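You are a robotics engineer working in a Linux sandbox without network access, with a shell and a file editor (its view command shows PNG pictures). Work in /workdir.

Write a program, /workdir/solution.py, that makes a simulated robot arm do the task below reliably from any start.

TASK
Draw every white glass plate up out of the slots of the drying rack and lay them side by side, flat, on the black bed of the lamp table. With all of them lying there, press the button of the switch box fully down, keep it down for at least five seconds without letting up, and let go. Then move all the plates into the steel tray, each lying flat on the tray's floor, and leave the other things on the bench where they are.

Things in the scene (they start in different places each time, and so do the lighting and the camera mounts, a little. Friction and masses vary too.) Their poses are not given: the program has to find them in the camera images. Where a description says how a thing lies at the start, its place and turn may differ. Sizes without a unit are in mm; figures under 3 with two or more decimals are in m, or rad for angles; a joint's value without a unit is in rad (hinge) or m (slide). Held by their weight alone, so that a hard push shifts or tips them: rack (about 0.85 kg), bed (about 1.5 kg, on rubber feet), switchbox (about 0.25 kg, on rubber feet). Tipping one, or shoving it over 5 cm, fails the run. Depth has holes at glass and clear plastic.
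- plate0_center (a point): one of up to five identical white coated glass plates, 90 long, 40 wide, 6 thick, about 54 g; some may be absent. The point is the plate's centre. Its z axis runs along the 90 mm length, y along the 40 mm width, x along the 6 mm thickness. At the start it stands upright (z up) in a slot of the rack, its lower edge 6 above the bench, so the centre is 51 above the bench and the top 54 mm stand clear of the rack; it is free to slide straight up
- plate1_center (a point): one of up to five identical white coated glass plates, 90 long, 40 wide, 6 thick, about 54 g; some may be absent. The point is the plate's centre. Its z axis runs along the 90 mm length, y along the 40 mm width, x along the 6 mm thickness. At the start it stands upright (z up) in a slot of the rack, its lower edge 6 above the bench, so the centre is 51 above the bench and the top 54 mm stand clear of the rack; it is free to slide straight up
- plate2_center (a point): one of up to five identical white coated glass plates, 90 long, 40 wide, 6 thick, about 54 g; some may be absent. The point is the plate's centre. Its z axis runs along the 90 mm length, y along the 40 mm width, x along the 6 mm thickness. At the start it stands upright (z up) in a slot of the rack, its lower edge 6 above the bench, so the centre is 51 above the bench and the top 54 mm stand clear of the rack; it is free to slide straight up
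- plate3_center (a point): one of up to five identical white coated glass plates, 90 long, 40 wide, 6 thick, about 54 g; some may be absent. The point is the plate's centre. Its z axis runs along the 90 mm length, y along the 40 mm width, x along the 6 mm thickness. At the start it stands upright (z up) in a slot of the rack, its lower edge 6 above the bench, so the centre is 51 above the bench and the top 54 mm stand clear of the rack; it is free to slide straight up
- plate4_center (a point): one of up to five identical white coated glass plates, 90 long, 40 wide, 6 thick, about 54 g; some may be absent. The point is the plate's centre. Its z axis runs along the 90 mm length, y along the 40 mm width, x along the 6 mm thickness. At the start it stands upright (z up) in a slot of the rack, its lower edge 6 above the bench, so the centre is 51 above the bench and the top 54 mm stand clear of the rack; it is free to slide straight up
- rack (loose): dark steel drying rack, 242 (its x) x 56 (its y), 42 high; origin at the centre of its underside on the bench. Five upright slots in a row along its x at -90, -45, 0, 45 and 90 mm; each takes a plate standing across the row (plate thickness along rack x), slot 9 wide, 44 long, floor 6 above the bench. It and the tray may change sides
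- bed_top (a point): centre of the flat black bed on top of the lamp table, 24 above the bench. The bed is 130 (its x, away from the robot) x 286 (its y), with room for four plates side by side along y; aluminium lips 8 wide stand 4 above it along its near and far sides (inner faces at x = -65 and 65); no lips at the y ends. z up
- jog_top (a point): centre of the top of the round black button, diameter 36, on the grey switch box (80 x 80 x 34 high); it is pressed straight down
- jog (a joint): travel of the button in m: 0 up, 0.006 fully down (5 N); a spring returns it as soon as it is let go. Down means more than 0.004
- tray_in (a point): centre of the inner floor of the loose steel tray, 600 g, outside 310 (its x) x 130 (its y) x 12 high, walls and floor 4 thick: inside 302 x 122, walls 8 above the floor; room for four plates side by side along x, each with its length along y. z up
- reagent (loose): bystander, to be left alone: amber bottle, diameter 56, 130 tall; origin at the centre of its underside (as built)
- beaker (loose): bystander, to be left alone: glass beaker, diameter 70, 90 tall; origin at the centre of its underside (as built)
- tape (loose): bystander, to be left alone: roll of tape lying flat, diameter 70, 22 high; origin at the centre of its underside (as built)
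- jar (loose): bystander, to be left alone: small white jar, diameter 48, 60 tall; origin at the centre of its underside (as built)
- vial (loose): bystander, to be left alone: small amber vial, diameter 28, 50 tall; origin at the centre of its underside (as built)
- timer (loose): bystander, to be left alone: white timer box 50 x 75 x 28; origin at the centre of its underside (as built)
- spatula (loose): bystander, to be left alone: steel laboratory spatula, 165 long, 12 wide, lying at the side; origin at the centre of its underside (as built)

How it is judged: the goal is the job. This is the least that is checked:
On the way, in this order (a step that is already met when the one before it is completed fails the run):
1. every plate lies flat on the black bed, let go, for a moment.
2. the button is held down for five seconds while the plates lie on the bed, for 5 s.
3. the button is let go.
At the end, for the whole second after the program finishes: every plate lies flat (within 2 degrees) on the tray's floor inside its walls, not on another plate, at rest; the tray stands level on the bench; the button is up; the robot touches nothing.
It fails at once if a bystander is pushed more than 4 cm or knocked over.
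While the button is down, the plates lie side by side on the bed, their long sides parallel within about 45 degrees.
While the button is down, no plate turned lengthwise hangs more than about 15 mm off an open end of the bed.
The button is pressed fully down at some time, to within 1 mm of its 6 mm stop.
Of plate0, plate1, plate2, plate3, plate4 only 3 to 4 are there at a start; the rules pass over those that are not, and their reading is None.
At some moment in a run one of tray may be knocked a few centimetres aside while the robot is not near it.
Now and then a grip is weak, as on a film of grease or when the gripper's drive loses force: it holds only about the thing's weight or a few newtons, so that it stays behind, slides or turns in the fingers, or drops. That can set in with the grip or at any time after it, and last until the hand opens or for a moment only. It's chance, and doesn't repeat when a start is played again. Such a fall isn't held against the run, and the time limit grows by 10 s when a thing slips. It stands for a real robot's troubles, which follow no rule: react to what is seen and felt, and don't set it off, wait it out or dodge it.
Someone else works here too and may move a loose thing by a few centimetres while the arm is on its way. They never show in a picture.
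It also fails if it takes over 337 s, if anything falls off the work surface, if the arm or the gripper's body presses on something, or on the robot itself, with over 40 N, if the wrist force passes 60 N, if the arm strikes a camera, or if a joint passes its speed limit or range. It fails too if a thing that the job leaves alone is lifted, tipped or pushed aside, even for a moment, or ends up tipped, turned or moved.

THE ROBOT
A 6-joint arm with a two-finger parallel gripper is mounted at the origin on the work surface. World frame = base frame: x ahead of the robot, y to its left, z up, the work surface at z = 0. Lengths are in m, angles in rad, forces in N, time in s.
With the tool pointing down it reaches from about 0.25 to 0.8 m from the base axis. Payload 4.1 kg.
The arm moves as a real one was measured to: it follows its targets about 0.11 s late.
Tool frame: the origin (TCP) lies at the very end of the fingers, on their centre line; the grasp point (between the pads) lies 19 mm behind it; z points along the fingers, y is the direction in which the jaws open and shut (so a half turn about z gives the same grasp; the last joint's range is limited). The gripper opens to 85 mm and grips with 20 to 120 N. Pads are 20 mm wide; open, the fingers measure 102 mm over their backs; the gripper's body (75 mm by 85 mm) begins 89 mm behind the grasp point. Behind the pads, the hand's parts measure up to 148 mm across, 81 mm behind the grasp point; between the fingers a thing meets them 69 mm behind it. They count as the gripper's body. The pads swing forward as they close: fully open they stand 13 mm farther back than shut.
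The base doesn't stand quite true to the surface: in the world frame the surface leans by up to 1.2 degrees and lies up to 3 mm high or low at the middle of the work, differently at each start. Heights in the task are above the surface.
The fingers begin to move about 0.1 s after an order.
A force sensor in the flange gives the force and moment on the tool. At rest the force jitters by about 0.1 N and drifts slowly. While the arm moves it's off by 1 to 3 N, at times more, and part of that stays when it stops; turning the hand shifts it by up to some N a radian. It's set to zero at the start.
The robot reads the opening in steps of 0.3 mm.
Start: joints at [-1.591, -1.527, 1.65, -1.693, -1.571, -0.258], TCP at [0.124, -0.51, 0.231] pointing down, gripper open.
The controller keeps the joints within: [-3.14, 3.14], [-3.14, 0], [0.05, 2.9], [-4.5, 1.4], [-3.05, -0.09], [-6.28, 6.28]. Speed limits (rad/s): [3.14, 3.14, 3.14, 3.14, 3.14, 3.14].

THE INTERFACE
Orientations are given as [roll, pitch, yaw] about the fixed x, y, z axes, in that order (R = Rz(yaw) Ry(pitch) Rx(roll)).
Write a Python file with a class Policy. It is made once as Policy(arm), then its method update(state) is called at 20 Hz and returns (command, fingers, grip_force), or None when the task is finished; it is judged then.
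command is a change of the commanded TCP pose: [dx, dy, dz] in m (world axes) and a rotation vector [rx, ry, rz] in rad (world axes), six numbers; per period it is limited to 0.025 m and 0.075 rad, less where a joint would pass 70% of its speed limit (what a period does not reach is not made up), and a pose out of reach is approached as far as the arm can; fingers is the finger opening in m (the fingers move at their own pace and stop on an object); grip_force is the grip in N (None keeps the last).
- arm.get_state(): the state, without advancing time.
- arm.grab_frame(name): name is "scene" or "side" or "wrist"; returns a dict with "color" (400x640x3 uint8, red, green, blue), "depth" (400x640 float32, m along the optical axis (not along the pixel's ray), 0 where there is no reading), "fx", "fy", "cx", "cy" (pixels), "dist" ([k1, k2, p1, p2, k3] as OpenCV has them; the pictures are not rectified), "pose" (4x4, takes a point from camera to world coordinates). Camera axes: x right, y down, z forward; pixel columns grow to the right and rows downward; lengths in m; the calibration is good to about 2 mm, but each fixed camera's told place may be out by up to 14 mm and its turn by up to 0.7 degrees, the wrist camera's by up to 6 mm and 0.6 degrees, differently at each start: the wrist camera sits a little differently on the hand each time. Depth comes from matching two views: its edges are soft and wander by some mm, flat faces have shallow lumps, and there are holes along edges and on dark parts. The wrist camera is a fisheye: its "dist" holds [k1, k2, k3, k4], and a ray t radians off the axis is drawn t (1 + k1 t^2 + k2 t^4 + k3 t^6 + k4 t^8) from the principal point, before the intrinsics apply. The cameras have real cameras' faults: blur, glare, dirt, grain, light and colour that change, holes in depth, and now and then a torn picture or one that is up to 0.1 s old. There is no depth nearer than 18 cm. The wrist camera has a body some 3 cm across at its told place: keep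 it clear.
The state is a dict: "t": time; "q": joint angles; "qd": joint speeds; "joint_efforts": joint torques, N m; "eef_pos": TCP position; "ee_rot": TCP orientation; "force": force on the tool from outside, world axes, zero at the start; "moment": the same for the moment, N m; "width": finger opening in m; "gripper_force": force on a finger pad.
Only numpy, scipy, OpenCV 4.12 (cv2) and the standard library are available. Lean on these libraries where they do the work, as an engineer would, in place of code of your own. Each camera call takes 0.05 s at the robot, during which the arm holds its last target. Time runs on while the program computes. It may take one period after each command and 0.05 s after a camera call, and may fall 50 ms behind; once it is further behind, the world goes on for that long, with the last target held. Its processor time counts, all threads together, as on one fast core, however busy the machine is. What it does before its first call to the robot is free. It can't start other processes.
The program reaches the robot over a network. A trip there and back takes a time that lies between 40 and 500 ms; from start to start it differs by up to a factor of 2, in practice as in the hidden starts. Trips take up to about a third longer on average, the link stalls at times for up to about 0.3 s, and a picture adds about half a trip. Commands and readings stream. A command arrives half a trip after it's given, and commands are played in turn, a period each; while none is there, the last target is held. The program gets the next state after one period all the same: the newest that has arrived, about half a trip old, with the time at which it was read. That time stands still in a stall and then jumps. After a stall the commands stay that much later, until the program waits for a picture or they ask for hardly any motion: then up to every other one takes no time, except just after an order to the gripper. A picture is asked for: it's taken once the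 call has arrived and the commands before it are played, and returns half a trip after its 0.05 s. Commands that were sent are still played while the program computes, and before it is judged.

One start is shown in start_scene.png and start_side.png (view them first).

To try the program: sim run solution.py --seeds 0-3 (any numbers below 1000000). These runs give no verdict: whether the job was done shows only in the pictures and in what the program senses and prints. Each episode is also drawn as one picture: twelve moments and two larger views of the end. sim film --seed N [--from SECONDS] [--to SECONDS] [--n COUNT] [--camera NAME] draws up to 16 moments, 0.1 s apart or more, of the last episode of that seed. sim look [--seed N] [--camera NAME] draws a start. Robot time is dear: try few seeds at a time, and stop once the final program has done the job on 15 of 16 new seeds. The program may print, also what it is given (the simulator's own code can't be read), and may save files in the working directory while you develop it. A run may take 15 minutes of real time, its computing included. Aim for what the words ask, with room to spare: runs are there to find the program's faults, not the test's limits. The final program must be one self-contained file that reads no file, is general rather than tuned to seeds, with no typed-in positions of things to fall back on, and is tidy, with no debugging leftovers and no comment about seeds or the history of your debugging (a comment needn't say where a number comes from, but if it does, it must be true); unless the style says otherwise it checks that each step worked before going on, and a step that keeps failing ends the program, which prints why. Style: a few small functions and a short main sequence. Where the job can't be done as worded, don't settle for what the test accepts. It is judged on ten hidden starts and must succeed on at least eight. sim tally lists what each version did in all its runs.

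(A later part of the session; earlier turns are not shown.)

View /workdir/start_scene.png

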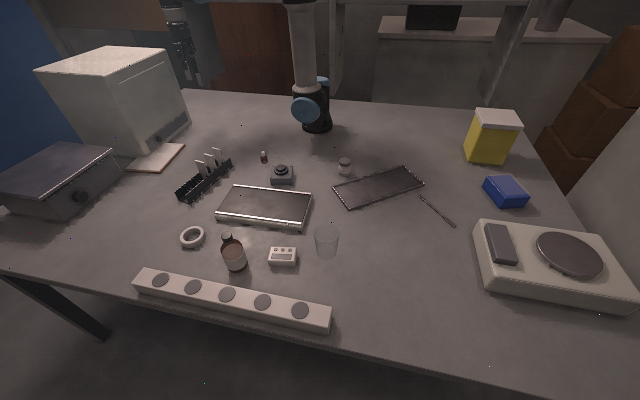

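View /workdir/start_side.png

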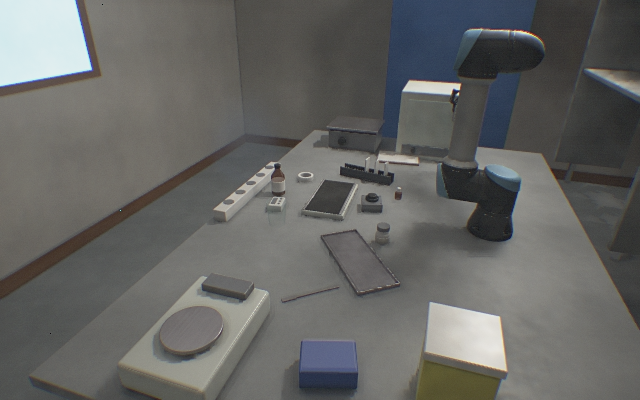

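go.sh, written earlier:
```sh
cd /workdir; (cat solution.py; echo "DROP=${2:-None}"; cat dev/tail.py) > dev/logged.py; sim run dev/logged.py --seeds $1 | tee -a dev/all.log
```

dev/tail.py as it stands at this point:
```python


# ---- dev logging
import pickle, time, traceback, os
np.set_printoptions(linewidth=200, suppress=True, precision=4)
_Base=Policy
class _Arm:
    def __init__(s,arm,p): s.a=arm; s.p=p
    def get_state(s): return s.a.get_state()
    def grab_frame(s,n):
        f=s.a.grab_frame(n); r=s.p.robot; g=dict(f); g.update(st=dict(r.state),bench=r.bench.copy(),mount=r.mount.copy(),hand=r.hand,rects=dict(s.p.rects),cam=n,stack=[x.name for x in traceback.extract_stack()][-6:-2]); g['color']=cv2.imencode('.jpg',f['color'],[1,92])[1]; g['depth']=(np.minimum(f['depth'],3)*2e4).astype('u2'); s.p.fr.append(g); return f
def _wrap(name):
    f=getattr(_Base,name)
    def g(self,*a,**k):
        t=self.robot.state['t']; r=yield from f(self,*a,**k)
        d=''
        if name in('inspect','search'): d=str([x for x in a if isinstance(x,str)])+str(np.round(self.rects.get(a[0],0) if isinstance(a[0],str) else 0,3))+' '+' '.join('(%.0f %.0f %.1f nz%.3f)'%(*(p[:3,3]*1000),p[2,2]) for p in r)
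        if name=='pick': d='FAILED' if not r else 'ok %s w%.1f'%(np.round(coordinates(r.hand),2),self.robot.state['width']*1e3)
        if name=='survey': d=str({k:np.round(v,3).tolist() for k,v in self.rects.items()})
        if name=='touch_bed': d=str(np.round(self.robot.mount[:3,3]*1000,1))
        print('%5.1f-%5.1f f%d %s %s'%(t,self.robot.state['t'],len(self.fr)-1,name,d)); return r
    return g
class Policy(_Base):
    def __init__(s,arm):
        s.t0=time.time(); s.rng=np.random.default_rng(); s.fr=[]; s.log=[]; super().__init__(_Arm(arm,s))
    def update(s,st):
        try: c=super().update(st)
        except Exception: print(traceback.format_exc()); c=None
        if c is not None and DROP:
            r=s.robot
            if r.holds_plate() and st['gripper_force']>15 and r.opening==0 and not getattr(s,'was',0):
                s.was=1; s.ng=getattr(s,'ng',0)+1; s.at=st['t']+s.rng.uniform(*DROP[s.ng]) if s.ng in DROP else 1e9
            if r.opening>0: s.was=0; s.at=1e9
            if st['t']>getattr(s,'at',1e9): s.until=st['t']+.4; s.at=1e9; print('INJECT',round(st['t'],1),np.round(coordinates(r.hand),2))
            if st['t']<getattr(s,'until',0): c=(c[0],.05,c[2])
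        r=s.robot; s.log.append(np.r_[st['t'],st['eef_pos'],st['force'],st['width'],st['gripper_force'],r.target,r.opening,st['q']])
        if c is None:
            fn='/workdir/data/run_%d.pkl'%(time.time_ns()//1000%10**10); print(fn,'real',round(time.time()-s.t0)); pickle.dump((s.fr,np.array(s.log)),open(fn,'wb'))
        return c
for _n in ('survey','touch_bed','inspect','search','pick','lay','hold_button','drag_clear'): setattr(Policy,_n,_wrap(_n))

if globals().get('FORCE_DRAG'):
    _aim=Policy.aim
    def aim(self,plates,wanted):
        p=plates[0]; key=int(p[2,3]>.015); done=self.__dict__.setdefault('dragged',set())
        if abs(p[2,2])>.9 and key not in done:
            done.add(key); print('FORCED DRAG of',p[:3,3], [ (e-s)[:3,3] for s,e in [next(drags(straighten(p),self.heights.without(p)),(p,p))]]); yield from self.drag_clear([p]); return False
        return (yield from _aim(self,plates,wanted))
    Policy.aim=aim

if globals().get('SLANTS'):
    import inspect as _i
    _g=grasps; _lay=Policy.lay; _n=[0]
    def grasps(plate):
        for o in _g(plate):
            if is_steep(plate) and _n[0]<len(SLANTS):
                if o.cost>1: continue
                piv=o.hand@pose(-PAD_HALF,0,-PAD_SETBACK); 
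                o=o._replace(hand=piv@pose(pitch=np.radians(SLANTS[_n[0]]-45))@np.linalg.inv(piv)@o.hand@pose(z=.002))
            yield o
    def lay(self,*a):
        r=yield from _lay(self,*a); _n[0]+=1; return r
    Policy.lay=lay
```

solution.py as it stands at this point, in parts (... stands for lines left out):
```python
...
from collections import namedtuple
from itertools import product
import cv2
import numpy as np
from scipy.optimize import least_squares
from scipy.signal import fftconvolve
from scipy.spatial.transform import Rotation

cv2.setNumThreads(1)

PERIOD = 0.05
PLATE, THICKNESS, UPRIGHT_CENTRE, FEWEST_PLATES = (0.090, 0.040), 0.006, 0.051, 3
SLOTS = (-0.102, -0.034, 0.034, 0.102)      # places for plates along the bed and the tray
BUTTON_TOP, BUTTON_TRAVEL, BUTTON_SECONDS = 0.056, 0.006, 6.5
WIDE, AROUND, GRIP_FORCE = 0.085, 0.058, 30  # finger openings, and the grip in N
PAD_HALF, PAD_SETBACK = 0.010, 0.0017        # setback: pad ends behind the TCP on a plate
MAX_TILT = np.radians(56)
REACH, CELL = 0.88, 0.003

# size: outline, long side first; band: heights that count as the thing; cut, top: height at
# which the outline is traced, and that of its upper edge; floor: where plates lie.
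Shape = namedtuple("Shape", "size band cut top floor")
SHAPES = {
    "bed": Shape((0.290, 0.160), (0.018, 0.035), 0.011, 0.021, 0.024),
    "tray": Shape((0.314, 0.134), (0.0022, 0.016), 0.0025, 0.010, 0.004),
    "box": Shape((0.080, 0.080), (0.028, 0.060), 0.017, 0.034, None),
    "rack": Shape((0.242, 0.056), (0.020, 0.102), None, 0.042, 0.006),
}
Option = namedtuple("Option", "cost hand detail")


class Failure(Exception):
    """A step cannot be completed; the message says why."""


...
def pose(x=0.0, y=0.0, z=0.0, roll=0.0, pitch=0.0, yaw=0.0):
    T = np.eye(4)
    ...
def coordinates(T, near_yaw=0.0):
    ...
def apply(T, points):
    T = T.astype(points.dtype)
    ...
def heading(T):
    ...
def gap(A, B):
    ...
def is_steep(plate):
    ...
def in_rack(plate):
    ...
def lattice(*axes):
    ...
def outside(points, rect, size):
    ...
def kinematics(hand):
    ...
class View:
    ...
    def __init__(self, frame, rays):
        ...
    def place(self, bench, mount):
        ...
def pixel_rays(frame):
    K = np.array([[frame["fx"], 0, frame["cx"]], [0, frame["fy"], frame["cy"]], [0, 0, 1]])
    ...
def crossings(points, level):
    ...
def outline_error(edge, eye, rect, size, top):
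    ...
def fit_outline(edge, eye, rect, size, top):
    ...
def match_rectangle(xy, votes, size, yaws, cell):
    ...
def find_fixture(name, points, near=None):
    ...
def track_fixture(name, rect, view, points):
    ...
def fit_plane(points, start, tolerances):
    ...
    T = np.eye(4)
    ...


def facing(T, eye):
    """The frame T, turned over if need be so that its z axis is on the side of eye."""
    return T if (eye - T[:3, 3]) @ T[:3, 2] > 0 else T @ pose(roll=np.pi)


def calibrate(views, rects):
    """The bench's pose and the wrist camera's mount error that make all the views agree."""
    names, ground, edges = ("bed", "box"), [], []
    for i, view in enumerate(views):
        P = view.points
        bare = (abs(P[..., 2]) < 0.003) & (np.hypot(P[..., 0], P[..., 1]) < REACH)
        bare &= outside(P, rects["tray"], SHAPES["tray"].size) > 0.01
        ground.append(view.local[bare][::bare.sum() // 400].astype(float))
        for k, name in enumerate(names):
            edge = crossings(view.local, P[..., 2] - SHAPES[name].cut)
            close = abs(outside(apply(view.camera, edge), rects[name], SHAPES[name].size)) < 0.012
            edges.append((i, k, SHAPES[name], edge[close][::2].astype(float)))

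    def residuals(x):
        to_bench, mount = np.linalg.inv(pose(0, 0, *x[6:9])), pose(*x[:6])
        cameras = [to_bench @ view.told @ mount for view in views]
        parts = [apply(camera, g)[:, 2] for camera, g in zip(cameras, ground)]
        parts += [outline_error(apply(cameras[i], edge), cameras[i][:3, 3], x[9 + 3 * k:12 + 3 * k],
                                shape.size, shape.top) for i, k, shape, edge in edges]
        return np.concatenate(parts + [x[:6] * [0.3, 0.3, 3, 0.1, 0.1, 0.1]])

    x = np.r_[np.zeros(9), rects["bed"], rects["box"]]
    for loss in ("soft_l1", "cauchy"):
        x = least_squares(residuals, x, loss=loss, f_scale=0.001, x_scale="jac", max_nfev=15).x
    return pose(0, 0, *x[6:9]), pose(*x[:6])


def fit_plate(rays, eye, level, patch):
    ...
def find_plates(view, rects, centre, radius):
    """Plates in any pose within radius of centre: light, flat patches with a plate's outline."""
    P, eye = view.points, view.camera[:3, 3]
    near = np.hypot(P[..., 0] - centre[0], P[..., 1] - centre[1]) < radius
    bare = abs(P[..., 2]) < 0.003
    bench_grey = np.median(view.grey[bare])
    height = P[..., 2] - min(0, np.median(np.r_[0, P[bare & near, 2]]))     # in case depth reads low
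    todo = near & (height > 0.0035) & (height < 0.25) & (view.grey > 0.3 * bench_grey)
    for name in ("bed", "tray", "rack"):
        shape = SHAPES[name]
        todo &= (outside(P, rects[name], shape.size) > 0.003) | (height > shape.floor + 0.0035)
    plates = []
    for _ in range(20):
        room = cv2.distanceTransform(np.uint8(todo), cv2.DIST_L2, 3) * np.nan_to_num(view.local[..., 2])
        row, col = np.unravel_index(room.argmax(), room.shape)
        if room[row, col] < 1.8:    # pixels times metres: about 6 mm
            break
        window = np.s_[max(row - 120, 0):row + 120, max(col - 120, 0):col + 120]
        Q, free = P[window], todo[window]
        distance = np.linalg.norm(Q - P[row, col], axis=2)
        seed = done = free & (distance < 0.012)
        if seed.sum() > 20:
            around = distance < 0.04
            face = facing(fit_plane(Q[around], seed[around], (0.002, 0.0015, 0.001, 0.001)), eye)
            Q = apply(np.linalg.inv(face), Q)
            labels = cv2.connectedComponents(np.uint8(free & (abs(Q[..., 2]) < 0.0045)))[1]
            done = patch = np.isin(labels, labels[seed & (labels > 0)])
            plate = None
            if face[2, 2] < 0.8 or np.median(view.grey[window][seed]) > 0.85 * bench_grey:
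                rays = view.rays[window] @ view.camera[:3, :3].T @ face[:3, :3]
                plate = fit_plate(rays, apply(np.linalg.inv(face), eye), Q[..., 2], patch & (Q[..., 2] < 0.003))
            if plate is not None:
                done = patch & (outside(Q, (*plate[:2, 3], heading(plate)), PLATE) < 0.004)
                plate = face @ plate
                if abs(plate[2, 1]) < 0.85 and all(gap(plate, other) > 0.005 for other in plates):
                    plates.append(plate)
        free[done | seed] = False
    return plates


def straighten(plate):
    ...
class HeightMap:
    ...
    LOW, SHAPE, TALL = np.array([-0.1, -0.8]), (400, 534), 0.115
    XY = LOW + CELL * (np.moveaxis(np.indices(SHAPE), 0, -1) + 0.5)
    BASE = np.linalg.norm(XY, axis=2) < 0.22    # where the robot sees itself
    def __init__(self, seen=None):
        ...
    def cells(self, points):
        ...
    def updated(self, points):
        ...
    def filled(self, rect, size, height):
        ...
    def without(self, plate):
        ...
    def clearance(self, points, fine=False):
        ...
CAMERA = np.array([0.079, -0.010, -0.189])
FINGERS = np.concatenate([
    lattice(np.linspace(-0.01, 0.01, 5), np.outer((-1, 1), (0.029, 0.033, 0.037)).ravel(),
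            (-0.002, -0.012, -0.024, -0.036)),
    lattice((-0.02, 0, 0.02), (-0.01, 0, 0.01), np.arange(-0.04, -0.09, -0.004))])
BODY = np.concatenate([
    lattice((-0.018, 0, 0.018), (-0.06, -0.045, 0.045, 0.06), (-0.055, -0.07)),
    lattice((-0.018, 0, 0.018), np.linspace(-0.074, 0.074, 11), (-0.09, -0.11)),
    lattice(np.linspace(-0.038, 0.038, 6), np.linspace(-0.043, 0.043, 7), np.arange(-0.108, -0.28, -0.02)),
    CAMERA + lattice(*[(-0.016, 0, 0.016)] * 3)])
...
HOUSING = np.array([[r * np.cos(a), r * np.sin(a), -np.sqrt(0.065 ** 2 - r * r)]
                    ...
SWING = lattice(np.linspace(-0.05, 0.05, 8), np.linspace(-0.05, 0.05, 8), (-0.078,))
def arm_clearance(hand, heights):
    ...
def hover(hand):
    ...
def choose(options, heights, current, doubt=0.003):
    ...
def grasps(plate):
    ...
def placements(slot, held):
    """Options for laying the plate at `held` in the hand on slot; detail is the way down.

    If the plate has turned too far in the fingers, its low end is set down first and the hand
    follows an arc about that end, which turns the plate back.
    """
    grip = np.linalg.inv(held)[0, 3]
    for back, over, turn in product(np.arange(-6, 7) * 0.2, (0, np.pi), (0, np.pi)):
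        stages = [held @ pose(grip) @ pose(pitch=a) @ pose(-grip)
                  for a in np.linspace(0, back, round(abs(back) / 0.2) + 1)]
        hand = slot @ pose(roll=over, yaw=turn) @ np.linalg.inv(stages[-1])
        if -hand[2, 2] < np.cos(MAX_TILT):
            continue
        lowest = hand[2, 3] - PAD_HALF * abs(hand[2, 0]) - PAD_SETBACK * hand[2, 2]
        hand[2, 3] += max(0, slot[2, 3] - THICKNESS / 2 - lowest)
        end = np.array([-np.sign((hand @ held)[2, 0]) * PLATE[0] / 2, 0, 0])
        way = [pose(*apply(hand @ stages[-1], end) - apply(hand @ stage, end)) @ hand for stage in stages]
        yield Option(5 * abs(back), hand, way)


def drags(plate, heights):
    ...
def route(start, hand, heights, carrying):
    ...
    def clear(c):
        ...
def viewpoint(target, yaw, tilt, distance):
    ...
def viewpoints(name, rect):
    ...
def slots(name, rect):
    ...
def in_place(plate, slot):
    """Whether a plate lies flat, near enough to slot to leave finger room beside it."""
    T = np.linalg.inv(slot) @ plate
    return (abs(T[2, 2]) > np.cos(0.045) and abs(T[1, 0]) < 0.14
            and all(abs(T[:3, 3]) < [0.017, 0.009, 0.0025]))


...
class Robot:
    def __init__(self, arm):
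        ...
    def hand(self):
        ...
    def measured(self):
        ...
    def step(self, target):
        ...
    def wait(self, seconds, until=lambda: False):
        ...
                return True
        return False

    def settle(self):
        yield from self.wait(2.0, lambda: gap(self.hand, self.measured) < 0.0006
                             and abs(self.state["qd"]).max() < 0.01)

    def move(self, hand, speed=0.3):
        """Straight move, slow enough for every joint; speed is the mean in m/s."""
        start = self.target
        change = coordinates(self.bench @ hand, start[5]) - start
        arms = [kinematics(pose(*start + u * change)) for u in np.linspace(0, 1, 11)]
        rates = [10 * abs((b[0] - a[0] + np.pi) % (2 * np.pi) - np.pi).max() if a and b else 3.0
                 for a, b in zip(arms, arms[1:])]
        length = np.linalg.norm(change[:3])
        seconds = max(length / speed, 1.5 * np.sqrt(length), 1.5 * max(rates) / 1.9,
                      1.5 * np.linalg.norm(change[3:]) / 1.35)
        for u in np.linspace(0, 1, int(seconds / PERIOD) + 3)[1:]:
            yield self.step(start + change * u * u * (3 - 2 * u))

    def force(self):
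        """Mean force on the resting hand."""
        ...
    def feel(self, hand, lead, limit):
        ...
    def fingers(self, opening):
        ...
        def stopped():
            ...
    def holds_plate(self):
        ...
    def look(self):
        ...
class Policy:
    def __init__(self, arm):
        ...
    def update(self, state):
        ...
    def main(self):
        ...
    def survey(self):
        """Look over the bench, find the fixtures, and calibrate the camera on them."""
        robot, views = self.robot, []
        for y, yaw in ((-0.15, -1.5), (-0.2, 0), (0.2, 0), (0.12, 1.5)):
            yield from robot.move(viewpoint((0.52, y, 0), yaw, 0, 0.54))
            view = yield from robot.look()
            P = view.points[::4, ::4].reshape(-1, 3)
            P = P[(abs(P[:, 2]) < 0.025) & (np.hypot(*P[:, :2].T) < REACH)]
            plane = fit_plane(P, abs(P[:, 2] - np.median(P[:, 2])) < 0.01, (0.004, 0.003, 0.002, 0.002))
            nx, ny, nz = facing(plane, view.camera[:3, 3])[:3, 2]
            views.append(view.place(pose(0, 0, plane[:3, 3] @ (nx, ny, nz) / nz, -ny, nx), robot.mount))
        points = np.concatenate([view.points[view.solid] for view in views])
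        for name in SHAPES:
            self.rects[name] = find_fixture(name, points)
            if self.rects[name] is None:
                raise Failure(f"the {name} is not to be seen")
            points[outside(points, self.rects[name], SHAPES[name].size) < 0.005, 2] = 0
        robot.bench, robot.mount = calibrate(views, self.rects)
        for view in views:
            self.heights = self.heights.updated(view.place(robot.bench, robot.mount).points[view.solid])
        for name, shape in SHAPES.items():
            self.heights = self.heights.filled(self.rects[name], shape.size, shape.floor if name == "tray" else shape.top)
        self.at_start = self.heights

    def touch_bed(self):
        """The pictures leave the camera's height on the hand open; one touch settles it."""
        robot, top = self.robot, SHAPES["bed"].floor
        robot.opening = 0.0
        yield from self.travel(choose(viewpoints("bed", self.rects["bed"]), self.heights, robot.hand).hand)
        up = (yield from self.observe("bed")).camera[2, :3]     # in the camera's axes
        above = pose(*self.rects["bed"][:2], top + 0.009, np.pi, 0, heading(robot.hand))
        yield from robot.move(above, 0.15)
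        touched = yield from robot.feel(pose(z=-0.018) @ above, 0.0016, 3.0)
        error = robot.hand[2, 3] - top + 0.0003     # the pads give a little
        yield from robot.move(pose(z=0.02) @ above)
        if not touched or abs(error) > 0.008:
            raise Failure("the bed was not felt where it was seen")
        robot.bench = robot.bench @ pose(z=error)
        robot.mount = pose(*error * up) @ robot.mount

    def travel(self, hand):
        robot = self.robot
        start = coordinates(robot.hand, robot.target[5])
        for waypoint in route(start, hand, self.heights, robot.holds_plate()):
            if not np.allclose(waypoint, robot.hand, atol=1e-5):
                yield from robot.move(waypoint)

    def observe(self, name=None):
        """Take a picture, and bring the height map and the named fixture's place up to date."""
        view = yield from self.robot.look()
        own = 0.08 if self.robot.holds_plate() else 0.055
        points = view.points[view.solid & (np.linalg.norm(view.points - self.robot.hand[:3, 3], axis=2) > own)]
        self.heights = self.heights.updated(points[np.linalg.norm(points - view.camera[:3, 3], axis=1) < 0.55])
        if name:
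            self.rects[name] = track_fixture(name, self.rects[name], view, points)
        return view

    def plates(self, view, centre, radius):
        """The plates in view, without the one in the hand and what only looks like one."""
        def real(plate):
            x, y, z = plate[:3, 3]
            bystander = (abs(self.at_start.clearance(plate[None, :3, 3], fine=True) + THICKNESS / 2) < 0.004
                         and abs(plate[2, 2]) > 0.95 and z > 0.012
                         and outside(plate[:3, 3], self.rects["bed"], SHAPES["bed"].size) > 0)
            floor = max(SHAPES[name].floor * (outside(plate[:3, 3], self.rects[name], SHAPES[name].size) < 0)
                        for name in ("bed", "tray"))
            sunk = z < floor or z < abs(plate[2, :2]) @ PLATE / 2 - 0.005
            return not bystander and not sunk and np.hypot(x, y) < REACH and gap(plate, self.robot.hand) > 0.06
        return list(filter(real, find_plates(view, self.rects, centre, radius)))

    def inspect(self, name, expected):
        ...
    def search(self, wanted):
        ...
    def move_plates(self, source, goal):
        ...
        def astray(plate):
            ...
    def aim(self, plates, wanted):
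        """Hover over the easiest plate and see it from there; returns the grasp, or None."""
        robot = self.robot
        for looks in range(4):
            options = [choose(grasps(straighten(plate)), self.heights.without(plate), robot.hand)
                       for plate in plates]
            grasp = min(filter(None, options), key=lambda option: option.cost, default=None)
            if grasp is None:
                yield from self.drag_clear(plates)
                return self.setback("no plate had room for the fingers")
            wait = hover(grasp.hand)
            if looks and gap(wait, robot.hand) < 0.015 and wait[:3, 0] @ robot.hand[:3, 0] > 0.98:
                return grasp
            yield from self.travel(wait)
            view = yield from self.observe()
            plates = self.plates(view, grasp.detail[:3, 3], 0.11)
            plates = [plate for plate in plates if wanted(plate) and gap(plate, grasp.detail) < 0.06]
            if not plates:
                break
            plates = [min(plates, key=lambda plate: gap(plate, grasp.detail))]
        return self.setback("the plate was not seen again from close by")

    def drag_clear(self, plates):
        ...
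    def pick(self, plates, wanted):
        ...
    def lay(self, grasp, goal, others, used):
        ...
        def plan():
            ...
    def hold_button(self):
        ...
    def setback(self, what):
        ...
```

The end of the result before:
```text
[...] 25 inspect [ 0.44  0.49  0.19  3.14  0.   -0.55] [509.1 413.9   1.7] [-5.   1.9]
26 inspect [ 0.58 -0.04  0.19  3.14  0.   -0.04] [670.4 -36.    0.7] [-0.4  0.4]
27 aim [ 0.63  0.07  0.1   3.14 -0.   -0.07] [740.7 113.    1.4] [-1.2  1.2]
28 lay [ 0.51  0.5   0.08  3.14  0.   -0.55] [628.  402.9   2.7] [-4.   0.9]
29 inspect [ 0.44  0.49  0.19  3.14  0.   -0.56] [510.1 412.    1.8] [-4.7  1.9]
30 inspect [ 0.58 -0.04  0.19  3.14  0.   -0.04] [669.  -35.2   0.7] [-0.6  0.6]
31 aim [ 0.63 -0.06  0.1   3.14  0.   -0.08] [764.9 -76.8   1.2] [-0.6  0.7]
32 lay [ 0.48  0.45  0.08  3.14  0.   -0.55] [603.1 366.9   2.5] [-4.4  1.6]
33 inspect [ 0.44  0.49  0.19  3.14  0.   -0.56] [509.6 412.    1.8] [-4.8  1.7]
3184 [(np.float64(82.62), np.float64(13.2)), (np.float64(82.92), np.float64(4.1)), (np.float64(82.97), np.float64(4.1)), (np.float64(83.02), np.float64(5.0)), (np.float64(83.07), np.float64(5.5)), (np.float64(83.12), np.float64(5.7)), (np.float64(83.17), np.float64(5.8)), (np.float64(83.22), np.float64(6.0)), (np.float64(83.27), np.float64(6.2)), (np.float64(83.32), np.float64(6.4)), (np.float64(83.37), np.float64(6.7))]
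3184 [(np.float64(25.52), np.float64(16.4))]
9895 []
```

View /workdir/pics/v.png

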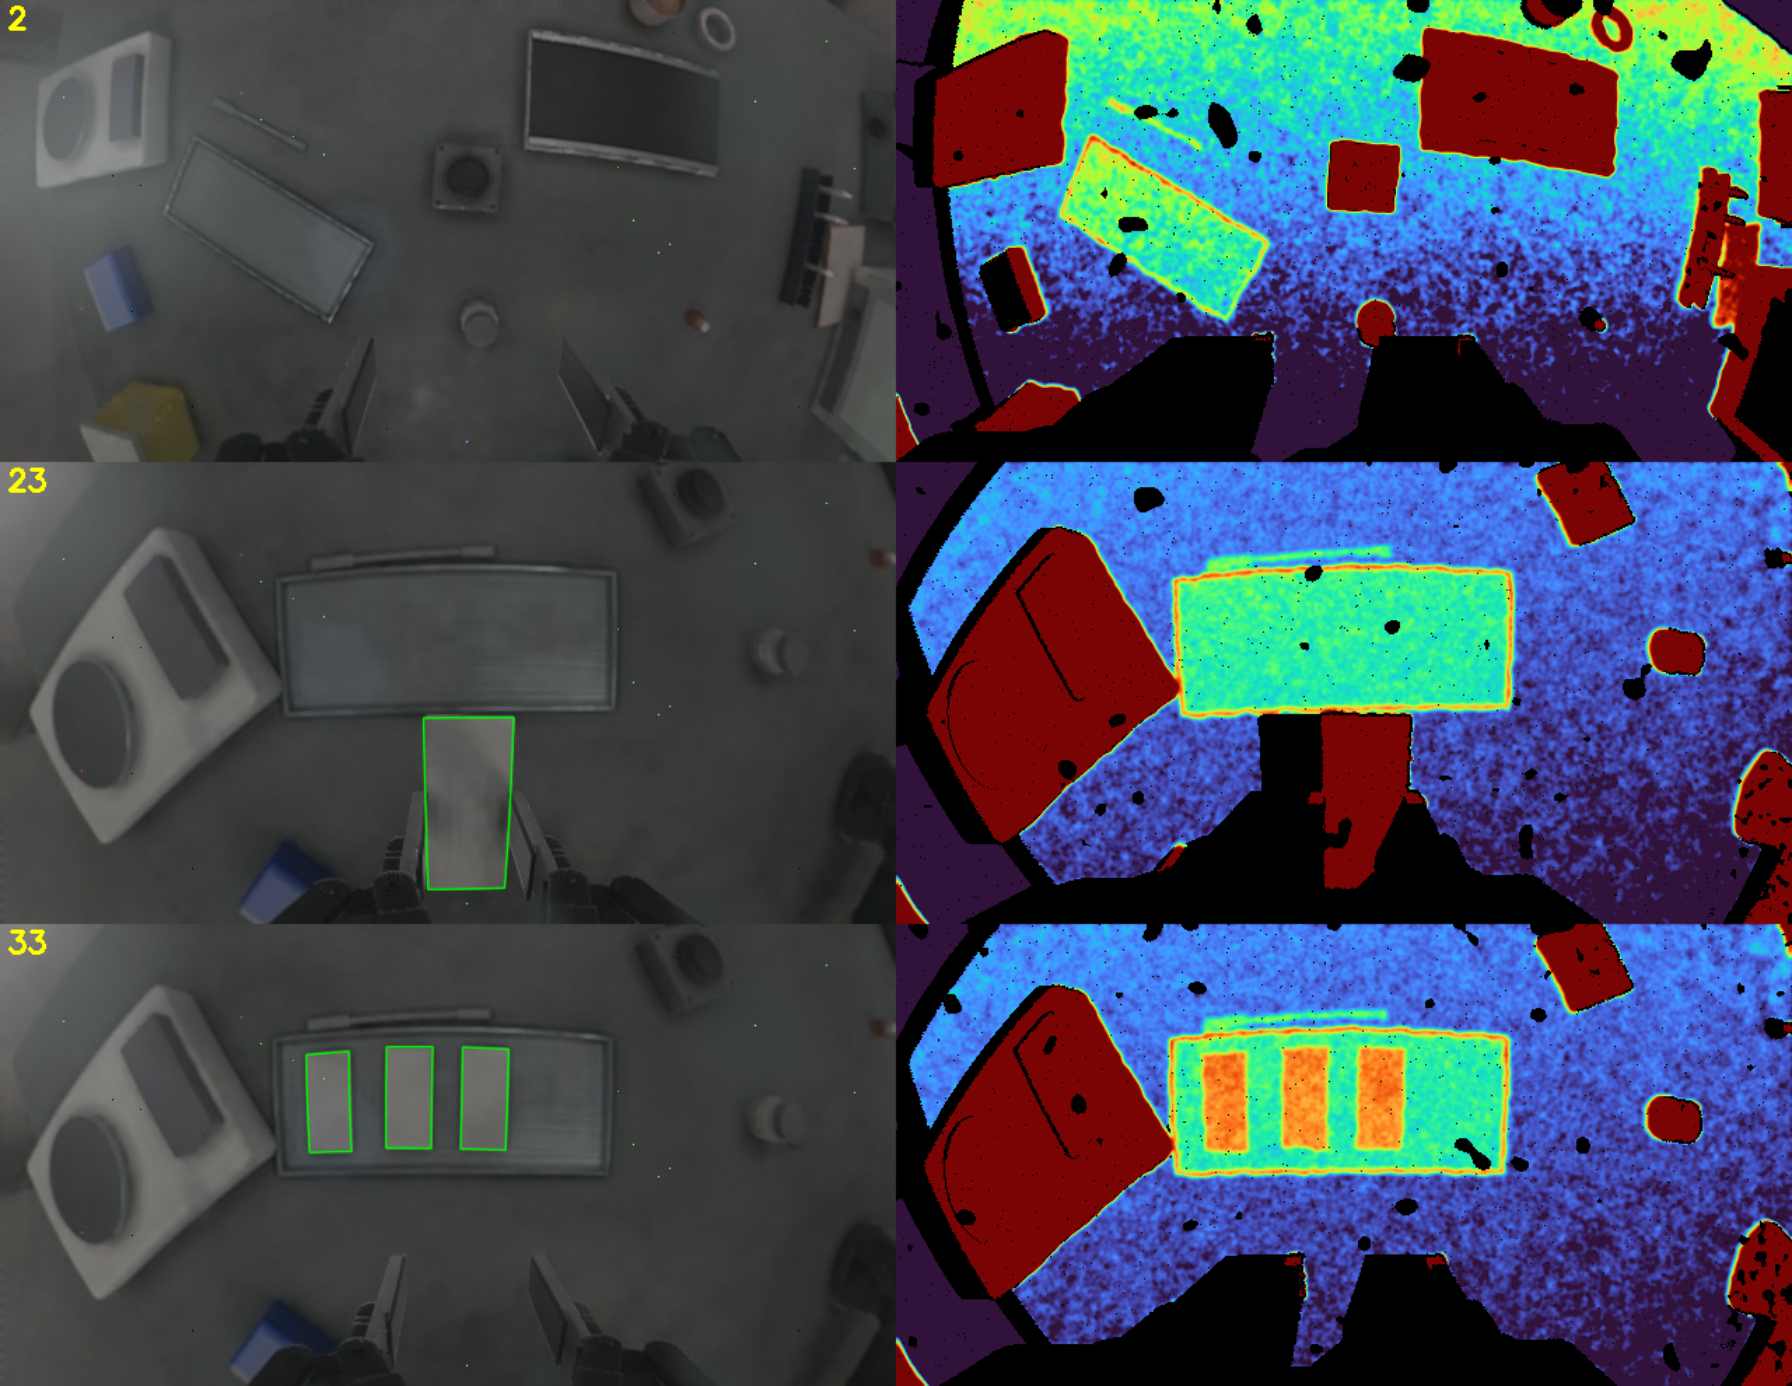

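```bash
cd /workdir; python3 - <<'E'
s=open('solution.py').read()
def rep(a,b):
    global s
    assert s.count(a)==1,(s.count(a),a); s=s.replace(a,b)
rep('''    height = P[..., 2] - min(0, np.median(np.r_[0, P[bare & near, 2]]))     # in case depth reads low
''','''''')
rep('''    bare = abs(P[..., 2]) < 0.003
    bench_grey = np.median(view.grey[bare])
''','''    height = P[..., 2]
    bench_grey = np.median(view.grey[abs(height) < 0.003])
''')
rep('''def calibrate(''','''def bench_under(view):
    """Pose of the bench as this one view has it."""
    P = view.points[::4, ::4].reshape(-1, 3)
    P = P[(abs(P[:, 2]) < 0.025) & (np.hypot(*P[:, :2].T) < REACH)]
    plane = fit_plane(P, abs(P[:, 2] - np.median(P[:, 2])) < 0.01, (0.004, 0.003, 0.002, 0.002))
    normal = facing(plane, view.camera[:3, 3])[:3, 2]
    return pose(0, 0, plane[:3, 3] @ normal / normal[2], -normal[1], normal[0])


def bench_offset(view, spot, tray):
    """How high the bare bench reads around spot."""
    P = view.points[::2, ::2].reshape(-1, 3)
    P = P[(abs(P[:, 2]) < 0.006) & (np.hypot(*(P[:, :2] - spot).T) < 0.22)]
    P = P[outside(P, tray, SHAPES["tray"].size) > 0.01]
    return float(np.median(P[:, 2])) if len(P) > 500 else 0.0


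def calibrate(''')
a=s.index("            P = view.points[::4, ::4].reshape(-1, 3)\n            P = P[(abs"); b=s.index("        points = np.concatenate([view.points[view.solid]")
s=s[:a]+"            views.append(view.place(bench_under(view), robot.mount))\n"+s[b:]
a=s.index("    def observe("); b=s.index("    def plates(")
s=s[:a]+'''    def observe(self, name=None):
        """Take a picture; bring the bench's level, the height map and a fixture's place up to date."""
        robot = self.robot
        view = yield from robot.look()
        robot.bench = robot.bench @ pose(z=bench_offset(view, robot.hand[:2, 3], self.rects["tray"]))
        points = view.place(robot.bench, robot.mount).points[view.solid]
        points = points[np.linalg.norm(points - robot.hand[:3, 3], axis=1) > (0.08 if robot.holds_plate() else 0.055)]
        self.heights = self.heights.updated(points[np.linalg.norm(points - view.camera[:3, 3], axis=1) < 0.55])
        if name:
            self.rects[name] = track_fixture(name, self.rects[name], view, points)
        return view

    def go_to_best(self, options, purpose):
        option = choose(options, self.heights, self.robot.hand)
        if option is None:
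            raise Failure(f"the arm can't get into place to {purpose}")
        yield from self.travel(option.hand)

'''+s[b:]
rep('''        yield from self.travel(choose(viewpoints("bed", self.rects["bed"]), self.heights, robot.hand).hand)
''','''        yield from self.go_to_best(viewpoints("bed", self.rects["bed"]), "see the bed")
''')
rep("yield Option(5 * abs(back), hand, way)","yield Option(25 * abs(back), hand, way)")
rep("[0.017, 0.009, 0.0025]","[0.017, 0.009, 0.003]")
rep('''            plates = [plate for plate in plates if wanted(plate) and gap(plate, grasp.detail) < 0.06]
''','''            plates = [plate for plate in plates if gap(plate, grasp.detail) < (0.06 if wanted(plate) else 0.008)]
''')
rep('''    def move(self, hand, speed=0.3):
        """Straight move, slow enough for every joint; speed is the mean in m/s."""''','''    def move(self, hand, speed=0.3, until=lambda: False):
        """Straight move, slow enough for every joint; speed is the mean in m/s."""''')
rep('''            yield self.step(start + change * u * u * (3 - 2 * u))
''','''            yield self.step(start + change * u * u * (3 - 2 * u))
            if until():
                return
''')
a=s.index("    def lay("); 
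s=s[:a]+'''    def plan_laying(self, held, goal, origin, others, used):
        """Index of the best slot, filling from the far end, and the hand's way down onto it."""
        plans = []
        for i, slot in enumerate(slots(goal, self.rects[goal])):
            option = choose(placements(slot, held), self.heights, self.robot.hand, doubt=0.008)
            if option:
                taken = any(gap(slot, plate) < 0.05 for plate in others)
                plans.append((taken, i in used, len(option.detail), -gap(slot, origin), i, option.detail))
        if not plans:
            raise Failure(f"there is no room for the hand on the {goal}")
        return min(plans)[-2:]

    def lay(self, grasp, goal, others, used):
        """Carry the held plate over a free slot, see how it sits in the hand, and set it down."""
        robot = self.robot
        held = np.linalg.inv(grasp.hand) @ grasp.detail
        for looks in range(4):
            slot, way = self.plan_laying(held, goal, grasp.detail, others, used)
            wait = hover(way[0])
            if looks and gap(wait, robot.hand) < 0.07 and wait[:3, 0] @ robot.hand[:3, 0] > 0.9:
                break
            before = self.rects[goal]
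            yield from self.travel(wait)
            view = yield from self.observe(goal)
            if not robot.holds_plate():
                return self.setback("the plate was dropped on the way")
            for plate in find_plates(view, self.rects, robot.hand[:3, 3], 0.09):
                if gap(plate, robot.hand) < 0.055:
                    held = np.linalg.inv(robot.hand) @ plate
            if any(abs(self.rects[goal] - before) > [0.006, 0.006, 0.06]):
                others = yield from self.inspect(goal, len(others))
        else:
            yield from self.travel(wait)
        if not (yield from self.set_down(way)):
            return self.setback(f"the plate was dropped over the {goal}")
        used.add(slot)
        return True

    def set_down(self, way):
        """Lower the plate until it rests and let go; returns False if it was lost before."""
        robot = self.robot
        yield from robot.move(pose(z=0.011) @ way[0], 0.1, until=lambda: not robot.holds_plate())
        still_held = robot.holds_plate()
        if still_held:
            for hand in way[:-1]:
                if (yield from robot.feel(hand, 0.0025, 14.0)):
                    break
            else:
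                yield from robot.feel(pose(z=-0.005) @ way[-1], 0.0018, 2.5 if len(way) == 1 else 10.0)
            yield from robot.fingers(AROUND)
        yield from robot.move(robot.hand @ pose(z=-0.05), 0.1)
        return still_held

    def hold_button(self):
        robot = self.robot
        robot.opening = 0.0
        for _ in range(3):
            target = (*self.rects["box"][:2], BUTTON_TOP)
            views = [Option(0, viewpoint(target, yaw, 0, 0.26), None) for yaw in np.arange(4) * np.pi / 2]
            yield from self.go_to_best(views, "see the button")
            yield from self.observe("box")
            above = pose(*self.rects["box"][:2], BUTTON_TOP + 0.004, np.pi, 0, heading(robot.hand))
            yield from robot.move(pose(z=0.02) @ above, 0.12)
            yield from robot.move(above, 0.1)
            held = yield from self.press(pose(z=-0.015) @ above)
            yield from robot.move(pose(z=0.03) @ above, 0.05)
            if held:
                return
            self.setback("the button was not held against its stop")
        raise Failure("the button can't be held down")

    def press(self, below):
        """Push until the button meets its stop; returns whether the force then lasted throughout."""
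        robot = self.robot
        rest = yield from robot.force()
        stopped = yield from robot.feel(below, 0.0012, 9.0)
        if not stopped or abs(BUTTON_TOP - BUTTON_TRAVEL - robot.hand[2, 3]) > 0.0035:
            return False
        yield from robot.move(pose(z=-0.0004) @ robot.hand)     # keeps about twice the spring's force on it
        yield from robot.wait(0.8)
        return not (yield from robot.wait(BUTTON_SECONDS, lambda: (robot.state["force"] - rest)[2] < 5))

    def setback(self, what):
        print(f"At {self.robot.state['t']:.0f} s {what}; trying again.")
        return False
'''
rep("0.056, 0.006, 6.5","0.056, 0.006, 6.0")
open('solution.py','w').write(s)
s=open('dev/tail.py').read()
s=s.replace("if name=='survey':","if name=='set_down': d=str(len(a[0]))\n        if name=='press': d=str(r)+' z%.4f'%self.robot.measured[2,3]\n        if name=='survey':").replace("'drag_clear')","'drag_clear','press')")
open('dev/tail.py','w').write(s)
E
awk 'length>115' solution.py; wc -l solution.py; sed -n '/^class Policy/,/def plan_laying/p' solution.py; OMP_NUM_THREADS=1 python3 dev/fuzz.py 7 40
```

```text
            self.heights = self.heights.filled(self.rects[name], shape.size, shape.floor if name == "tray" else shape.top)
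        points = points[np.linalg.norm(points - robot.hand[:3, 3], axis=1) > (0.08 if robot.holds_plate() else 0.055)]
964 solution.py
class Policy:
    def __init__(self, arm):
        self.robot, self.heights = Robot(arm), HeightMap()
        self.rects, self.at_start, self.count = {}, None, FEWEST_PLATES
        self.job = self.main()

    def update(self, state):
        self.robot.state = state
        try:
            return next(self.job, None)
        except Failure as failure:
            print(f"Stopped at {state['t']:.0f} s: {failure}")
            return None

    def main(self):
        yield from self.survey()
        yield from self.touch_bed()
        yield from self.move_plates("rack", "bed")
        yield from self.hold_button()
        yield from self.move_plates("bed", "tray")
        print(f"Done: {self.count} plates lie in the tray.")

    def survey(self):
        """Look over the bench, find the fixtures, and calibrate the camera on them."""
        robot, views = self.robot, []
        for y, yaw in ((-0.15, -1.5), (-0.2, 0), (0.2, 0), (0.12, 1.5)):
            yield from robot.move(viewpoint((0.52, y, 0), yaw, 0, 0.54))
            view = yield from robot.look()
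            views.append(view.place(bench_under(view), robot.mount))
        points = np.concatenate([view.points[view.solid] for view in views])
        for name in SHAPES:
            self.rects[name] = find_fixture(name, points)
            if self.rects[name] is None:
                raise Failure(f"the {name} is not to be seen")
            points[outside(points, self.rects[name], SHAPES[name].size) < 0.005, 2] = 0
        robot.bench, robot.mount = calibrate(views, self.rects)
        for view in views:
            self.heights = self.heights.updated(view.place(robot.bench, robot.mount).points[view.solid])
        for name, shape in SHAPES.items():
            self.heights = self.heights.filled(self.rects[name], shape.size, shape.floor if name == "tray" else shape.top)
        self.at_start = self.heights

    def touch_bed(self):
        """The pictures leave the camera's height on the hand open; one touch settles it."""
        robot, top = self.robot, SHAPES["bed"].floor
        robot.opening = 0.0
        yield from self.go_to_best(viewpoints("bed", self.rects["bed"]), "see the bed")
        up = (yield from self.observe("bed")).camera[2, :3]     # in the camera's axes
        above = pose(*self.rects["bed"][:2], top + 0.009, np.pi, 0, heading(robot.hand))
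        yield from robot.move(above, 0.15)
        touched = yield from robot.feel(pose(z=-0.018) @ above, 0.0016, 3.0)
        error = robot.hand[2, 3] - top + 0.0003     # the pads give a little
        yield from robot.move(pose(z=0.02) @ above)
        if not touched or abs(error) > 0.008:
            raise Failure("the bed was not felt where it was seen")
        robot.bench = robot.bench @ pose(z=error)
        robot.mount = pose(*error * up) @ robot.mount

    def travel(self, hand):
        robot = self.robot
        start = coordinates(robot.hand, robot.target[5])
        for waypoint in route(start, hand, self.heights, robot.holds_plate()):
            if not np.allclose(waypoint, robot.hand, atol=1e-5):
                yield from robot.move(waypoint)

    def observe(self, name=None):
        """Take a picture; bring the bench's level, the height map and a fixture's place up to date."""
        robot = self.robot
        view = yield from robot.look()
        robot.bench = robot.bench @ pose(z=bench_offset(view, robot.hand[:2, 3], self.rects["tray"]))
        points = view.place(robot.bench, robot.mount).points[view.solid]
        points = points[np.linalg.norm(points - robot.hand[:3, 3], axis=1) > (0.08 if robot.holds_plate() else 0.055)]
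        self.heights = self.heights.updated(points[np.linalg.norm(points - view.camera[:3, 3], axis=1) < 0.55])
        if name:
            self.rects[name] = track_fixture(name, self.rects[name], view, points)
        return view

    def go_to_best(self, options, purpose):
        option = choose(options, self.heights, self.robot.hand)
        if option is None:
            raise Failure(f"the arm can't get into place to {purpose}")
        yield from self.travel(option.hand)

    def plates(self, view, centre, radius):
        """The plates in view, without the one in the hand and what only looks like one."""
        def real(plate):
            x, y, z = plate[:3, 3]
            bystander = (abs(self.at_start.clearance(plate[None, :3, 3], fine=True) + THICKNESS / 2) < 0.004
                         and abs(plate[2, 2]) > 0.95 and z > 0.012
                         and outside(plate[:3, 3], self.rects["bed"], SHAPES["bed"].size) > 0)
            floor = max(SHAPES[name].floor * (outside(plate[:3, 3], self.rects[name], SHAPES[name].size) < 0)
                        for name in ("bed", "tray"))
            sunk = z < floor or z < abs(plate[2, :2]) @ PLATE / 2 - 0.005
            return not bystander and not sunk and np.hypot(x, y) < REACH and gap(plate, self.robot.hand) > 0.06
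        return list(filter(real, find_plates(view, self.rects, centre, radius)))

    def inspect(self, name, expected):
        """The plates on and beside a fixture; looks from other sides while some are missing."""
        plates, tried = [], []
        for _ in range(3):
            fresh = [option for option in viewpoints(name, self.rects[name])
                     if all(gap(option.hand, hand) > 0.05 for hand in tried)]
            option = choose(fresh, self.heights, self.robot.hand)
            if option is None:
                break
            tried.append(option.hand)
            yield from self.travel(option.hand)
            view = yield from self.observe(name)
            seen = self.plates(view, self.rects[name], 0.2)
            plates = seen + [old for old in plates if all(gap(old, new) > 0.038 for new in seen)]
            if len(plates) >= expected:
                break
        if not tried:
            raise Failure(f"the arm can't get a view of the {name}")
        return plates

    def search(self, wanted):
        """Look around the bench for plates that were dropped."""
        spots = [(0.42, -0.3), (0.42, 0), (0.42, 0.3), (0.64, 0.25), (0.66, 0), (0.64, -0.25)]
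        while spots:
            spot = min(spots, key=lambda spot: np.hypot(*(spot - self.robot.hand[:2, 3])))
            spots.remove(spot)
            yield from self.travel(viewpoint((*spot, 0), 0, 0, 0.42))
            view = yield from self.observe()
            plates = list(filter(wanted, self.plates(view, spot, 0.28)))
            if plates:
                return plates
        raise Failure("a plate is missing")

    def move_plates(self, source, goal):
        """Move plates until every one is seen lying in its place on goal."""
        def astray(plate):
            return not any(in_place(plate, slot) for slot in slots(goal, self.rects[goal]))

        there, used = [], set()
        for _ in range(12):
            placed = sum(not astray(plate) for plate in there)
            todo = misplaced = [plate for plate in there if placed < self.count and astray(plate)
                                and outside(plate[:3, 3], self.rects[goal], SHAPES[goal].size) < 0.02]
            if not misplaced and (placed < self.count or source == "rack"):
                todo = list(filter(astray, (yield from self.inspect(source, int(placed < self.count)))))
                self.count = max(self.count, placed + sum(map(in_rack, todo)))
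            if placed >= self.count:
                return
            grasp = yield from self.pick(todo or (yield from self.search(astray)), astray)
            if grasp:
                others = [plate for plate in there if gap(plate, grasp.detail) > 0.005]
                placed += yield from self.lay(grasp, goal, others, used)
            if grasp or misplaced:
                there = yield from self.inspect(goal, placed)
        raise Failure(f"the plates keep failing to get onto the {goal}")

    def aim(self, plates, wanted):
        """Hover over the easiest plate and see it from there; returns the grasp, or None."""
        robot = self.robot
        for looks in range(4):
            options = [choose(grasps(straighten(plate)), self.heights.without(plate), robot.hand)
                       for plate in plates]
            grasp = min(filter(None, options), key=lambda option: option.cost, default=None)
            if grasp is None:
                yield from self.drag_clear(plates)
                return self.setback("no plate had room for the fingers")
            wait = hover(grasp.hand)
            if looks and gap(wait, robot.hand) < 0.015 and wait[:3, 0] @ robot.hand[:3, 0] > 0.98:
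                return grasp
            yield from self.travel(wait)
            view = yield from self.observe()
            plates = self.plates(view, grasp.detail[:3, 3], 0.11)
            plates = [plate for plate in plates if gap(plate, grasp.detail) < (0.06 if wanted(plate) else 0.008)]
            if not plates:
                break
            plates = [min(plates, key=lambda plate: gap(plate, grasp.detail))]
        return self.setback("the plate was not seen again from close by")

    def drag_clear(self, plates):
        """Press on a plate that lies too close to something, and draw it away."""
        robot = self.robot
        for plate in (plate for plate in plates if abs(plate[2, 2]) > 0.9):
            for start, end in drags(straighten(plate), self.heights.without(plate)):
                robot.opening = 0.0
                yield from self.travel(pose(z=0.07) @ start)
                yield from robot.move(pose(z=0.006) @ start, 0.1)
                if (yield from robot.feel(pose(z=-0.005) @ start, 0.0012, 3.0)):
                    depth = pose(z=robot.hand[2, 3] - start[2, 3] - 0.0003)
                    yield from robot.move(depth @ start)
                    yield from robot.move(depth @ end, 0.025)
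                yield from robot.move(pose(z=0.07) @ robot.hand, 0.1)
                self.heights = self.heights.without(plate)
                return

    def pick(self, plates, wanted):
        """Lift one of the plates; returns the grasp, or None if the hand came up empty."""
        robot = self.robot
        robot.opening = AROUND
        grasp = yield from self.aim(plates, wanted)
        if not grasp:
            return False
        yield from robot.move(grasp.hand @ pose(z=-0.010), 0.12)
        blocked = yield from robot.feel(grasp.hand, 0.003, 6.0)
        if not blocked:
            yield from robot.fingers(0.0)
        if not robot.holds_plate():
            yield from robot.fingers(AROUND)
            yield from robot.move(hover(grasp.hand), 0.12)
            if blocked:
                yield from self.drag_clear([grasp.detail])
            return self.setback("the fingers did not close on the plate's edges")
        yield from robot.move(pose(z=0.085) @ grasp.hand, 0.08)
        yield from robot.settle()
        if not robot.holds_plate():
            return self.setback("the plate slipped while it was lifted")
        self.heights = self.heights.without(grasp.detail)
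        return grasp

    def plan_laying(self, held, goal, origin, others, used):
end
```

```bash
cd /workdir; python3 - <<'E'
s=open('solution.py').read()
def rep(a,b):
    global s
    assert s.count(a)==1,(s.count(a),a); s=s.replace(a,b)
rep('''            self.heights = self.heights.filled(self.rects[name], shape.size, shape.floor if name == "tray" else shape.top)
''','''            height = shape.floor if name == "tray" else shape.top
            self.heights = self.heights.filled(self.rects[name], shape.size, height)
''')
rep('''        points = points[np.linalg.norm(points - robot.hand[:3, 3], axis=1) > (0.08 if robot.holds_plate() else 0.055)]
        self.heights = self.heights.updated(points[np.linalg.norm(points - view.camera[:3, 3], axis=1) < 0.55])
''','''        own = np.linalg.norm(points - robot.hand[:3, 3], axis=1) < (0.08 if robot.holds_plate() else 0.055)
        far = np.linalg.norm(points - view.camera[:3, 3], axis=1) > 0.55
        self.heights = self.heights.updated(points[~own & ~far])
''')
rep("self.rects[name], view, points)\n        return view","self.rects[name], view, points[~own])\n        return view")
rep("top + 0.009, np.pi","top + 0.011, np.pi"); rep("pose(z=-0.018) @ above","pose(z=-0.022) @ above"); rep("abs(error) > 0.008","abs(error) > 0.01")
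rep('''see it from there; returns the grasp, or None."""''','''see it from there; returns the grasp, or False."""''')
rep("returns the grasp, or None if the hand","returns the grasp, or False if the hand")
rep("# which the outline is traced, and that of its upper edge; floor: where plates lie.","# which the outline is traced, and that of its upper edge; floor: height of its floor.")
rep('''Option = namedtuple("Option", "cost hand detail")''','''Option = namedtuple("Option", "cost hand detail")    # a hand pose for the planner to choose from''')
open('solution.py','w').write(s)
E
rm data/ex* ; bash dev/go.sh 100-107 | grep -E "^seed|peaks|At |Stopped|Done|pkl|press|touch|rror|Trace"
```

```text
seed 100: ran (159.44 s, 2.36 s of it while the program computed)
  peaks (forces smoothed over 0.04 s; joint_speed as a share of its limit): {'wrist_N': 21.54, 'joint_speed': 0.57}; upsets: ['tray knocked at 19.3 s']
      9.5- 17.0 f4 touch_bed [ 0.6 -2.9 -1.1]
     92.8-103.5 f18 press True z0.0492
    Done: 3 plates lie in the tray.
    /workdir/data/run_1841220696.pkl real 605
seed 101: ran (159.12 s, 3.49 s of it while the program computed)
  peaks (forces smoothed over 0.04 s; joint_speed as a share of its limit): {'wrist_N': 23.75, 'joint_speed': 0.52}; upsets: ['tray knocked at 32.3 s']
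      9.4- 17.1 f4 touch_bed [ 0.2 -1.9  0.4]
     88.7- 99.2 f18 press True z0.0491
    At 108 s the plate slipped while it was lifted; trying again.
    Done: 3 plates lie in the tray.
    /workdir/data/run_1814049666.pkl real 578
seed 102: ran (189.26 s, 4.12 s of it while the program computed)
  peaks (forces smoothed over 0.04 s; joint_speed as a share of its limit): {'wrist_N': 19.57, 'joint_speed': 0.49}; upsets: ['bed was moved 26 mm at 11.5 s', 'tray knocked at 55.2 s']
      9.5- 16.2 f4 touch_bed [ 1.9  4.2 -4.5]
    111.5-122.2 f22 press True z0.0498
    Done: 4 plates lie in the tray.
    /workdir/data/run_1984219064.pkl real 749
seed 103: ran (172.12 s, 4.02 s of it while the program computed)
  peaks (forces smoothed over 0.04 s; joint_speed as a share of its limit): {'wrist_N': 17.26, 'joint_speed': 0.51}; upsets: ['bed was moved 18 mm at 11.2 s', 'tray knocked at 35.3 s']
      9.2- 16.0 f4 touch_bed [-2.9 -1.1 -1.4]
     90.1-100.2 f22 press True z0.0495
    Done: 4 plates lie in the tray.
    /workdir/data/run_1905370429.pkl real 670
seed 104: ran (208.3 s, 3.94 s of it while the program computed)
  peaks (forces smoothed over 0.04 s; joint_speed as a share of its limit): {'wrist_N': 22.35, 'joint_speed': 0.56}; upsets: ['tray knocked at 29.8 s']
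      9.2- 16.1 f4 touch_bed [ 1.8 -2.5 -0.6]
    At 26 s the plate slipped while it was lifted; trying again.
    112.2-122.5 f24 press True z0.0490
    Done: 4 plates lie in the tray.
    /workdir/data/run_2720225589.pkl real 894
seed 105: ran (173.72 s, 2.97 s of it while the program computed)
  peaks (forces smoothed over 0.04 s; joint_speed as a share of its limit): {'wrist_N': 21.86, 'joint_speed': 0.51}; upsets: ['bed was moved 29 mm at 13.0 s', 'tray knocked at 47.4 s']
      9.5- 17.4 f4 touch_bed [-4.9  1.3  1.4]
     99.1-109.9 f20 press True z0.0493
    Done: 3 plates lie in the tray.
    /workdir/data/run_2552082750.pkl real 699
seed 106: ran (152.93 s, 2.72 s of it while the program computed)
  peaks (forces smoothed over 0.04 s; joint_speed as a share of its limit): {'wrist_N': 19.38, 'joint_speed': 0.51}; upsets: ['tray knocked at 52.5 s']
      9.3- 16.5 f4 touch_bed [-2.   0.2  1.6]
     87.2- 97.9 f18 press True z0.0492
    Done: 3 plates lie in the tray.
    /workdir/data/run_2509771183.pkl real 594
seed 107: ran (193.19 s, 3.6 s of it while the program computed)
  peaks (forces smoothed over 0.04 s; joint_speed as a share of its limit): {'wrist_N': 18.98, 'joint_speed': 0.53}; upsets: ['tray knocked at 18.9 s']
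      9.4- 16.7 f4 touch_bed [-1.8  0.2 -0.5]
    109.8-120.4 f22 press True z0.0494
    Done: 4 plates lie in the tray.
    /workdir/data/run_2781379588.pkl real 784
seed 100 drawn, picture: /workdir/pics/film_38_100.png
seed 101 drawn, picture: /workdir/pics/film_38_101.png
seed 102 drawn, picture: /workdir/pics/film_38_102.png
seed 103 drawn, picture: /workdir/pics/film_38_103.png
seed 104 drawn, picture: /workdir/pics/film_38_104.png
seed 105 drawn, picture: /workdir/pics/film_38_105.png
seed 106 drawn, picture: /workdir/pics/film_38_106.png
seed 107 drawn, picture: /workdir/pics/film_38_107.png
```

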